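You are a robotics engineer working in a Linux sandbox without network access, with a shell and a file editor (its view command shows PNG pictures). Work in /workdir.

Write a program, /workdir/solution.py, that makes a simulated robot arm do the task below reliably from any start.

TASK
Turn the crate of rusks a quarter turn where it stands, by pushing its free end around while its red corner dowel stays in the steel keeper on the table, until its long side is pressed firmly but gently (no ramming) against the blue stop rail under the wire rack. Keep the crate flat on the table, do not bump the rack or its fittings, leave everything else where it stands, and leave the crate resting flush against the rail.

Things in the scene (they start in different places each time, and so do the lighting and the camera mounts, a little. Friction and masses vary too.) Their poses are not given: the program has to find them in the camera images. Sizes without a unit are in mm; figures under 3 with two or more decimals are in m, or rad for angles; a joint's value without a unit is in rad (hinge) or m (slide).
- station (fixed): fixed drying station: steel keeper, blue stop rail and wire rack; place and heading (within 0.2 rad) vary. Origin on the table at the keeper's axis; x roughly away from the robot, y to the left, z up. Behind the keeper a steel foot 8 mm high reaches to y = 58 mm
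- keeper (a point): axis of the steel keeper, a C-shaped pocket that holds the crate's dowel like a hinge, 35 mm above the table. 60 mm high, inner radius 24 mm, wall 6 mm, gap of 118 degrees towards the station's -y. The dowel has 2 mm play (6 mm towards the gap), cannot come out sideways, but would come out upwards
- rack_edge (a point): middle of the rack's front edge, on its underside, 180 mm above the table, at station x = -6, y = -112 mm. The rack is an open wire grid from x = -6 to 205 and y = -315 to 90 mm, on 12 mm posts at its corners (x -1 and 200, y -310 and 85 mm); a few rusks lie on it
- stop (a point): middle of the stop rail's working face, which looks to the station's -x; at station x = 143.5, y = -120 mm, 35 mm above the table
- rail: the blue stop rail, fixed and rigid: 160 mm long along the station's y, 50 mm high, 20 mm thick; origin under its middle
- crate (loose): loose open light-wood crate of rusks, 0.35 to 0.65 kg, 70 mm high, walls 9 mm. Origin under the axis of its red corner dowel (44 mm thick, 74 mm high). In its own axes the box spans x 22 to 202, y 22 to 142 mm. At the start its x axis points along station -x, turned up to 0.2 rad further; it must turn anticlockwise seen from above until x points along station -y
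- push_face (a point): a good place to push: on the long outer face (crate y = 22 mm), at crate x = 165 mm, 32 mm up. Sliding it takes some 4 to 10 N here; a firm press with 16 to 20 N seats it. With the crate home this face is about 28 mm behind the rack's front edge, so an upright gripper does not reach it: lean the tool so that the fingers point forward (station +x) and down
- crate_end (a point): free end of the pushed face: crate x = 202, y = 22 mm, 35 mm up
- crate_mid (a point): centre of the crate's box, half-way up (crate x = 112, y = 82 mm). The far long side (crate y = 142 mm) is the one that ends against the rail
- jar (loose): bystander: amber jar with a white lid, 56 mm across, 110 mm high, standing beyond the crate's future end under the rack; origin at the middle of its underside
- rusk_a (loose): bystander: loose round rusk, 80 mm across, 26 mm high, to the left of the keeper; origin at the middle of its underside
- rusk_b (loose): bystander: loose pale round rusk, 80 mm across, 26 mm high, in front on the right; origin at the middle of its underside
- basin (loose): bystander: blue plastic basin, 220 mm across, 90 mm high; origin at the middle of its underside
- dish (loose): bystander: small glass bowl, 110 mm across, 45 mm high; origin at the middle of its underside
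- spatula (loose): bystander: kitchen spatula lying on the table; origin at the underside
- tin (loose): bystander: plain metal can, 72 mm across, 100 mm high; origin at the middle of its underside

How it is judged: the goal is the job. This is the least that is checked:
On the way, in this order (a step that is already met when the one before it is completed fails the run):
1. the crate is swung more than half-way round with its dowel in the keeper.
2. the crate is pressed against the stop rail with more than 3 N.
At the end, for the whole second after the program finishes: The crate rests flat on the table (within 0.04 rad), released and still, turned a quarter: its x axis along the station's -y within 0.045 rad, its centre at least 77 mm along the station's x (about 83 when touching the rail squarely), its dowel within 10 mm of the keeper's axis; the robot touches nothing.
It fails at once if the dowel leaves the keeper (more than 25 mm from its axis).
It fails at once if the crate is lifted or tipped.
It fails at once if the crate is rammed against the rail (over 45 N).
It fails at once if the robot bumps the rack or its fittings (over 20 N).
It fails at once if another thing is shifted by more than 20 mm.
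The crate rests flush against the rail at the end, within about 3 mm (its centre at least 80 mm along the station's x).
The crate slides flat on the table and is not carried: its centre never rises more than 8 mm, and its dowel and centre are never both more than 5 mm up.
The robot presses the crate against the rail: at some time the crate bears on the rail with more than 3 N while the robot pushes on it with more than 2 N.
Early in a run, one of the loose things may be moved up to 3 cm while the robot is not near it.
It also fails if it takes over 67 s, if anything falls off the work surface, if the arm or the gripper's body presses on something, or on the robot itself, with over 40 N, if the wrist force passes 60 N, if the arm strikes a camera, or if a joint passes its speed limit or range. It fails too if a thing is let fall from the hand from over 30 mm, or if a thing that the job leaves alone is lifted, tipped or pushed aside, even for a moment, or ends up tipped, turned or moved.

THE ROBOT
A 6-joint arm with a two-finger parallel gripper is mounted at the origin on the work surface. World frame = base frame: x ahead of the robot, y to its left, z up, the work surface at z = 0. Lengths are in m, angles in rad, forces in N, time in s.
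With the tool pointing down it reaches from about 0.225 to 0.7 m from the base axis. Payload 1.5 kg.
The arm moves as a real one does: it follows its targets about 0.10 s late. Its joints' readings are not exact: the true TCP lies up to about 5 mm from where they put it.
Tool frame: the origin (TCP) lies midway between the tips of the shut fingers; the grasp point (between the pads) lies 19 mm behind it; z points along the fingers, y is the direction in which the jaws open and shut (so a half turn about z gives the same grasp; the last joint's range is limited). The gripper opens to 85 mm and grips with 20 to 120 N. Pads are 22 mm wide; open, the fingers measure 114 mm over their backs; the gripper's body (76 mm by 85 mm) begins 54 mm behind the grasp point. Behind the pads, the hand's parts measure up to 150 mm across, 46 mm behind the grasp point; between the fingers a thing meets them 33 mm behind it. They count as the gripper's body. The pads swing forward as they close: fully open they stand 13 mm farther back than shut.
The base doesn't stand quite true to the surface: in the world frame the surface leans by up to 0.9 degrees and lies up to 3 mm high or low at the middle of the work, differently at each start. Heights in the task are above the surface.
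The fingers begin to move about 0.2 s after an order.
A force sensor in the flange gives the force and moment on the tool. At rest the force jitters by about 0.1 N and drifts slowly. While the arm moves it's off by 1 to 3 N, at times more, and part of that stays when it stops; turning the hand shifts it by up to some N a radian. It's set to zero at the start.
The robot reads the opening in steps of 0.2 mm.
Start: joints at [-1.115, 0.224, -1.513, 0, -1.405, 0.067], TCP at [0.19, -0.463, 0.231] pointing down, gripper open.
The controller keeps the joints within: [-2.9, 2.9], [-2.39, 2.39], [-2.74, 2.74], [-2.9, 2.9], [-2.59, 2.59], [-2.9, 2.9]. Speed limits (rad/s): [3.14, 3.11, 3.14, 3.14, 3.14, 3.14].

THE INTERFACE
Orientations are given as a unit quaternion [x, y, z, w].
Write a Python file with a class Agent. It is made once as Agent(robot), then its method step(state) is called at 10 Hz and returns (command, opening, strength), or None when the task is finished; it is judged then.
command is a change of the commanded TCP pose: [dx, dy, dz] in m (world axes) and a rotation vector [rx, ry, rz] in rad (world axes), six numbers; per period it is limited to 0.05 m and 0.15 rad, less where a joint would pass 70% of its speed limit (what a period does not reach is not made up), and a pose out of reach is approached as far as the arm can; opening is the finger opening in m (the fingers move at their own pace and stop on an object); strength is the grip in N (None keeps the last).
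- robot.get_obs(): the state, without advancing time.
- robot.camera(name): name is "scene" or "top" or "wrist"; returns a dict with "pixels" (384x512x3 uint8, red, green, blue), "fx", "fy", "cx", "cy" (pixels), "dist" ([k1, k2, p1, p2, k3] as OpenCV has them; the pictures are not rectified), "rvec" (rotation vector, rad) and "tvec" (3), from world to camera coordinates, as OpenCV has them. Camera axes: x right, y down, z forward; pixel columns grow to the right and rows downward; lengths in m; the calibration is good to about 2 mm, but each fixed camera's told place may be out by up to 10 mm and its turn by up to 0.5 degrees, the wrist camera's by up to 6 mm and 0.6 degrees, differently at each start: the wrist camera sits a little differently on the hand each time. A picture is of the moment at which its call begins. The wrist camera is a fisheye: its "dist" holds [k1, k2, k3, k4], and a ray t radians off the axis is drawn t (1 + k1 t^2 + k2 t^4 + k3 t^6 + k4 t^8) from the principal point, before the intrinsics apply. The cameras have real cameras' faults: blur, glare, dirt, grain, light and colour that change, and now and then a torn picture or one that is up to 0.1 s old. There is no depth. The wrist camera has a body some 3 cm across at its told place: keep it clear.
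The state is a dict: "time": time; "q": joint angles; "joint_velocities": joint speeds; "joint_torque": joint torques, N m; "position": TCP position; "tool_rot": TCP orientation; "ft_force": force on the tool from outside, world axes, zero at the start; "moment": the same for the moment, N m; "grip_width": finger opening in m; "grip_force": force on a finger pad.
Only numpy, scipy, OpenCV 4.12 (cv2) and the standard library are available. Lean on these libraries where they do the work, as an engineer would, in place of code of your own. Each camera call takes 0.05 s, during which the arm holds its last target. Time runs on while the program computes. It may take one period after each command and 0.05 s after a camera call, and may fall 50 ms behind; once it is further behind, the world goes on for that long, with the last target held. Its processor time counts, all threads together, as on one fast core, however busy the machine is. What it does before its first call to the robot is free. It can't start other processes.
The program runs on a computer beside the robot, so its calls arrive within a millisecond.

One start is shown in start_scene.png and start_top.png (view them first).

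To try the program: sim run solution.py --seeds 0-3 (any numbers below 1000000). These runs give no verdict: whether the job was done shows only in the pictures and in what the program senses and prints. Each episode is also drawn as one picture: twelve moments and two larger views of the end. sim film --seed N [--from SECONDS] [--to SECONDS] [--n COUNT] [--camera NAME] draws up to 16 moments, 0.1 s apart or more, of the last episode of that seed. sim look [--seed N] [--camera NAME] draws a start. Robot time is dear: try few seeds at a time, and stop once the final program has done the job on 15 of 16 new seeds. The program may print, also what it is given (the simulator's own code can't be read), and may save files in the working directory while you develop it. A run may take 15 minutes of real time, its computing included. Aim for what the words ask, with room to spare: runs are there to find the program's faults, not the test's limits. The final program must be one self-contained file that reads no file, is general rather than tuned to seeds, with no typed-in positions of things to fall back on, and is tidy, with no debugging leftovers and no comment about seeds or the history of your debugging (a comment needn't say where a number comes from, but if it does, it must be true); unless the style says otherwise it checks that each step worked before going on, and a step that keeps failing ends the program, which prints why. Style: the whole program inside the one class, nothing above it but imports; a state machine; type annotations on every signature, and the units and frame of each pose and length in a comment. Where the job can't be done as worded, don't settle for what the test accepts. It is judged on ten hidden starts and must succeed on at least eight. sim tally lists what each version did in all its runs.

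View /workdir/start_scene.png

View /workdir/start_top.png

```bash
cd /workdir; ls -la; sim --help; sim run --help; sim look --help; sim film --help; nproc; python3 -c "import cv2,scipy,numpy;print(cv2.__version__,scipy.__version__,numpy.__version__)"; python3 -c "import matplotlib"
```

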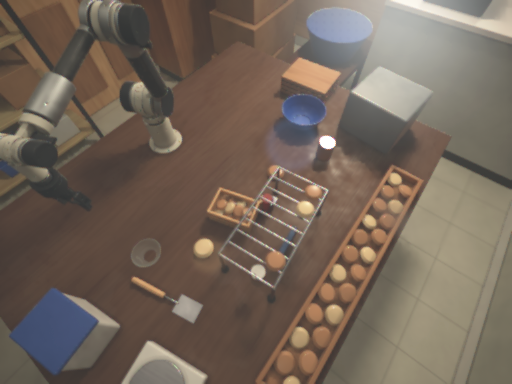

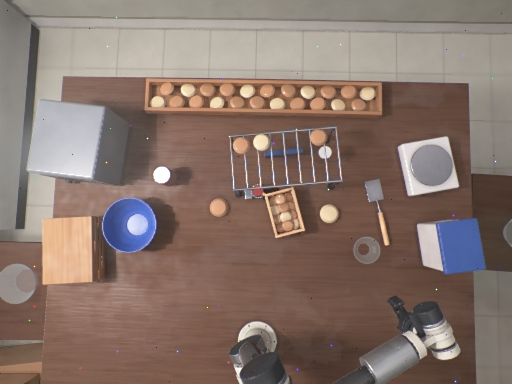

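```text
total 452
drwxr-xr-x  3 agent agent   4096 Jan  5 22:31 .
drwxr-xr-x 23 root  root    4096 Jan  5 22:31 ..
drwxr-xr-x  2 agent agent   4096 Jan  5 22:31 pics
-rw-r--r--  1 agent agent 212629 Jan  1  1970 start_scene.png
-rw-r--r--  1 agent agent 235338 Jan  1  1970 start_top.png
usage: sim [-h] {run,look,film,tally} ...

positional arguments:
  {run,look,film,tally}

options:
  -h, --help            show this help message and exit
usage: sim run [-h] [--seeds SEEDS] [--film] program

positional arguments:
  program

options:
  -h, --help     show this help message and exit
  --seeds SEEDS
  --film
usage: sim look [-h] [--seed SEED] [--camera CAMERA]

options:
  -h, --help       show this help message and exit
  --seed SEED
  --camera CAMERA
usage: sim film [-h] [--seed SEED] [--from START] [--to STOP] [--n N]
                [--camera CAMERA]

options:
  -h, --help       show this help message and exit
  --seed SEED
  --from START
  --to STOP
  --n N
  --camera CAMERA
4
4.12.0 1.16.1 2.3.5
Traceback (most recent call last):
  File "<string>", line 1, in <module>
    import matplotlib
ModuleNotFoundError: No module named 'matplotlib'
```

```bash
cd /workdir; ls -la pics; sim tally; sim look --seed 1; sim look --seed 1 --camera wrist; sim look --seed 2 --camera top; ls pics
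```

```text
total 8
drwxr-xr-x 2 agent agent 4096 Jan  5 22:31 .
drwxr-xr-x 3 agent agent 4096 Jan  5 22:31 ..
no runs yet
picture: /workdir/pics/look_1.png
picture: /workdir/pics/look_2.png
picture: /workdir/pics/look_3.png
look_1.png
look_2.png
look_3.png
```

View /workdir/pics/look_1.png

View /workdir/pics/look_2.png

View /workdir/pics/look_3.png

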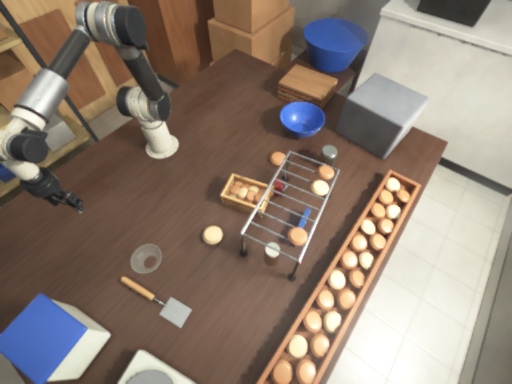

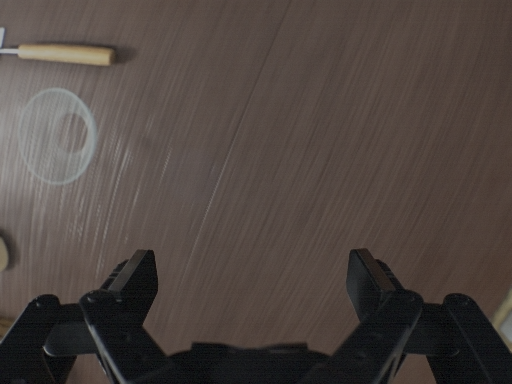

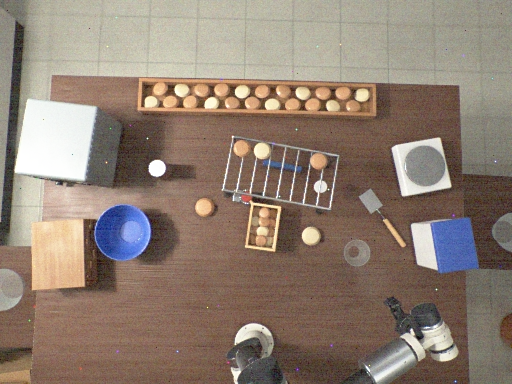

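```bash
cd /workdir; mkdir -p dev data; cat > dev/probe.py <<'E'
import numpy as np, pickle, time
class Agent:
    def __init__(s, robot): s.r=robot
    def step(s, st):
        d={'st':st}
        for n in ['top','scene']: d[n]=[s.r.camera(n) for _ in range(3)]
        d['wrist']=[s.r.camera('wrist')]
        pickle.dump(d,open('/workdir/data/p_%d.pkl'%(time.time()*1000),'wb'))
        print(st)
        for n in ['top','scene','wrist']: print(n,{k:v for k,v in d[n][0].items() if k!='pixels'})
        return None
E
sim run dev/probe.py --seeds 0-5 | cut -c1-900 | head -40; ls data pics
```

```text
seed 0: ran (1.65 s)
  peaks (forces smoothed over 0.04 s; joint_speed as a share of its limit): {'wrist_N': 0.02, 'joint_speed': 0.0}
  printed:
    {'time': 0.0, 'q': array([-1.11541153e+00,  2.24348688e-01, -1.51384552e+00,  1.22178679e-04,
           -1.40460340e+00,  6.65588889e-02]), 'joint_velocities': array([ 0.00045668, -0.00055087, -0.00110027, -0.00061401, -0.00120797,
           -0.00030626]), 'joint_torque': array([-7.79280959e-02, -1.81207314e+01,  1.27156416e+01, -6.04702277e-01,
            1.63286881e-02,  3.79643165e-03]), 'position': array([ 0.1894286 , -0.46244534,  0.23073195]), 'tool_rot': array([ 8.30386341e-01, -5.57187722e-01, -4.91346160e-04, -3.53815451e-04]), 'ft_force': array([0., 0., 0.]), 'moment': array([-2.88909522e-05, -4.06504928e-04,  2.45899059e-04]), 'grip_force': 0.0, 'grip_width': 0.0854}
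    top {'fx': 313.704, 'fy': 313.30400000000003, 'cx': 260.084, 'cy': 197.78, 'dist': array([-0.04974,  0.06047,  0.00043,  0.00074, -0.02034]), 'rvec': array([ 2.17172191, -2.1944861 ,  0.068844  ]), 'tvec': array([-0.00913593,  0.60134808,  1.26396571])}
    scene {'fx': 265.70666666666665, 'fy': 265.70666666666665, 'cx': 255.5, 'cy': 191.5, 'dist': array([0.0016, 0.    , 0.    , 0.    , 0.    ]), 'rvec': array([ 2.46744833,  0.87152801, -0.23552572]), 'tvec': array([-0.44924724, -0.24646961,  1.34178226])}
    wrist {'fx': 335.44000000000005, 'fy': 335.20000000000005, 'cx': 255.5, 'cy': 191.5, 'dist': array([-0.012,  0.   ,  0.   ,  0.   ]), 'rvec': array([-0.58991091,  3.0015959 ,  0.41862028]), 'tvec': array([0.0017676 , 0.44555529, 0.51469359])}
seed 1: ran (1.65 s)
  peaks (forces smoothed over 0.04 s; joint_speed as a share of its limit): {'wrist_N': 0.02, 'joint_speed': 0.0}
  printed:
    {'time': 0.0, 'q': array([-1.11540738e+00,  2.24367660e-01, -1.51387127e+00,  9.75493187e-05,
           -1.40459683e+00,  6.66094040e-02]), 'joint_velocities': array([-4.43366038e-04,  5.69912574e-05, -1.55618791e-03, -1.72405498e-04,
            1.49782002e-03,  8.23122626e-04]), 'joint_torque': array([ 2.10373858e-01, -1.81908614e+01,  1.27073982e+01, -5.73584161e-01,
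            2.09344182e-02,  8.85098586e-03]), 'position': array([ 0.18942021, -0.46244054,  0.23071281]), 'tool_rot': array([ 8.30374552e-01, -5.57205272e-01, -5.13947371e-04, -3.52840220e-04]), 'ft_force': array([0., 0., 0.]), 'moment': array([0.00471162, 0.0031409 , 0.00177539]), 'grip_force': 0.0, 'grip_width': 0.0854}
    top {'fx': 313.704, 'fy': 313.30400000000003, 'cx': 260.084, 'cy': 197.78, 'dist': array([-0.04974,  0.06047,  0.00043,  0.00074, -0.02034]), 'rvec': array([ 2.16427332, -2.2090479 ,  0.06993948]), 'tvec': array([0.01476478, 0.59080294, 1.28313657])}
    scene {'fx': 265.70666666666665, 'fy': 265.70666666666665, 'cx': 255.5, 'cy': 191.5, 'dist': array([0.0016, 0.    , 0.    , 0.    , 0.    ]), 'rvec': array([ 2.44602888,  0.82963727, -0.25344051]), 'tvec': array([-0.46420865, -0.22901058,  1.32283314])}
    wrist {'fx': 335.44000000000005, 'fy': 335.20000000000005, 'cx': 255.5, 'cy': 191.5, 'dist': array([-0.012,  0.   ,  0.   ,  0.   ]), 'rvec': array([-0.58988803,  3.0015972 ,  0.41861861]), 'tvec': array([0.0017652 , 0.44555631, 0.5146924 ])}
seed 2: ran (1.65 s)
  peaks (forces smoothed over 0.04 s; joint_speed as a share of its limit): {'wrist_N': 0.02, 'joint_speed': 0.0}
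  printed:
    {'time': 0.0, 'q': array([-1.11536285e+00,  2.24366446e-01, -1.51386005e+00,  1.21868719e-04,
           -1.40461897e+00,  6.66249174e-02]), 'joint_velocities': array([-0.00029982, -0.00036311,  0.00076105,  0.0007162 ,  0.00156805,
           -0.00115046]), 'joint_torque': array([-1.41616134e-01, -2.50718222e+01,  1.27173870e+01, -6.11784534e-01,
            1.83510351e-02, -6.81250660e-03]), 'position': array([ 0.18944625, -0.46242641,  0.23071702]), 'tool_rot': array([ 8.30381508e-01, -5.57194898e-01, -5.12158280e-04, -3.65636152e-04]), 'ft_force': array([0., 0., 0.]), 'moment': array([-7.23287628e-05,  6.84495923e-04,  5.16173893e-04]), 'grip_force': 0.0, 'grip_width': 0.0854}
    top {'fx': 313.704, 'fy': 313.30400000000003, 'cx': 260.084, 'cy': 197.78, 'dist': array([-0.04974,  0.06047,  0.00043,  0.00074, -0.02034]), 'rvec': array([ 2.20069226, -2.17440851,  0.10061274]), 'tvec': array([-0.02357252,  0.60257723,  1.28552805])}
    scene {'fx': 265.70666666666665, 'fy': 265.70666666666665, 'cx': 255.5, 'cy': 191.5, 'dist': array([0.0016, 0.    , 0.    , 0.    , 0.    ]), 'rvec': array([ 2.47136423,  0.88514801, -0.24750814]), 'tvec': array([-0.44762637, -0.27005229,  1.32814701])}
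    wrist {'fx': 335.44000000000005, 'fy': 335.20000000000005, 'cx': 255.5, 'cy': 191.5, 'dist': array([-0.012,  0.   ,  0.   ,  0.   ]), 'rvec': array([-0.58991629,  3.00159542,  0.41862125]), 'tvec': array([0.0017734 , 0.44555702, 0.51469045])}
seed 3: ran (1.65 s)
  peaks (forces smoothed over 0.04 s; joint_speed as a share of its limit): {'wrist_N': 0.02, 'joint_speed': 0.0}
  printed:
    {'time': 0.0, 'q': array([-1.11537526e+00,  2.24369055e-01, -1.51387616e+00,  1.22649137e-04,
           -1.40456882e+00,  6.65994899e-02]), 'joint_velocities': array([-0.00047561,  0.00079848, -0.00016528,  0.00040092,  0.00014988,
           -0.00051988]), 'joint_torque': array([-2.72450605e-01, -1.83580289e+01,  1.26690034e+01, -6.16486338e-01,
            1.18187381e-03, -1.35768145e-03]), 'position': array([ 0.1894448 , -0.46243698,  0.23070892]), 'tool_rot': array([ 8.30385108e-01, -5.57189551e-01, -4.98353888e-04, -3.58109458e-04]), 'ft_force': array([0., 0., 0.]), 'moment': array([-0.0037092 ,  0.00058096,  0.00282762]), 'grip_force': 0.0, 'grip_width': 0.0854}
    top {'fx': 313.704, 'fy': 313.30400000000003, 'cx': 260.084, 'cy': 197.78, 'dist': array([-0.04974,  0.06047,  0.00043,  0.00074, -0.02034]), 'rvec': array([ 2.2106462 , -2.15956878,  0.0542074 ]), 'tvec': array([-0.00532305,  0.57640227,  1.29160151])}
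    scene {'fx': 265.70666666666665, 'fy': 265.70666666666665, 'cx': 255.5, 'cy': 191.5, 'dist': array([0.0016, 0.    , 0.    , 0.    , 0.    ]), 'rvec': array([ 2.47503186,  0.88980435, -0.22679807]), 'tvec': array([-0.4475045 , -0.28034848,  1.32692877])}
    wrist {'fx': 335.44000000000005, 'fy': 335.20000000000005, 'cx': 255.5, 'cy': 191.5, 'dist': array([-0.012,  0.   ,  0.   ,  0.   ]), 'rvec': array([-0.58992584,  3.00159594,  0.41862131]), 'tvec': array([0.00177206, 0.44555837, 0.51469187])}
data:
p_1799188540170.pkl
p_1799188540448.pkl
p_1799188540652.pkl
p_1799188540907.pkl
p_1799188543465.pkl
p_1799188543589.pkl

pics:
look_1.png
look_2.png
look_3.png
```

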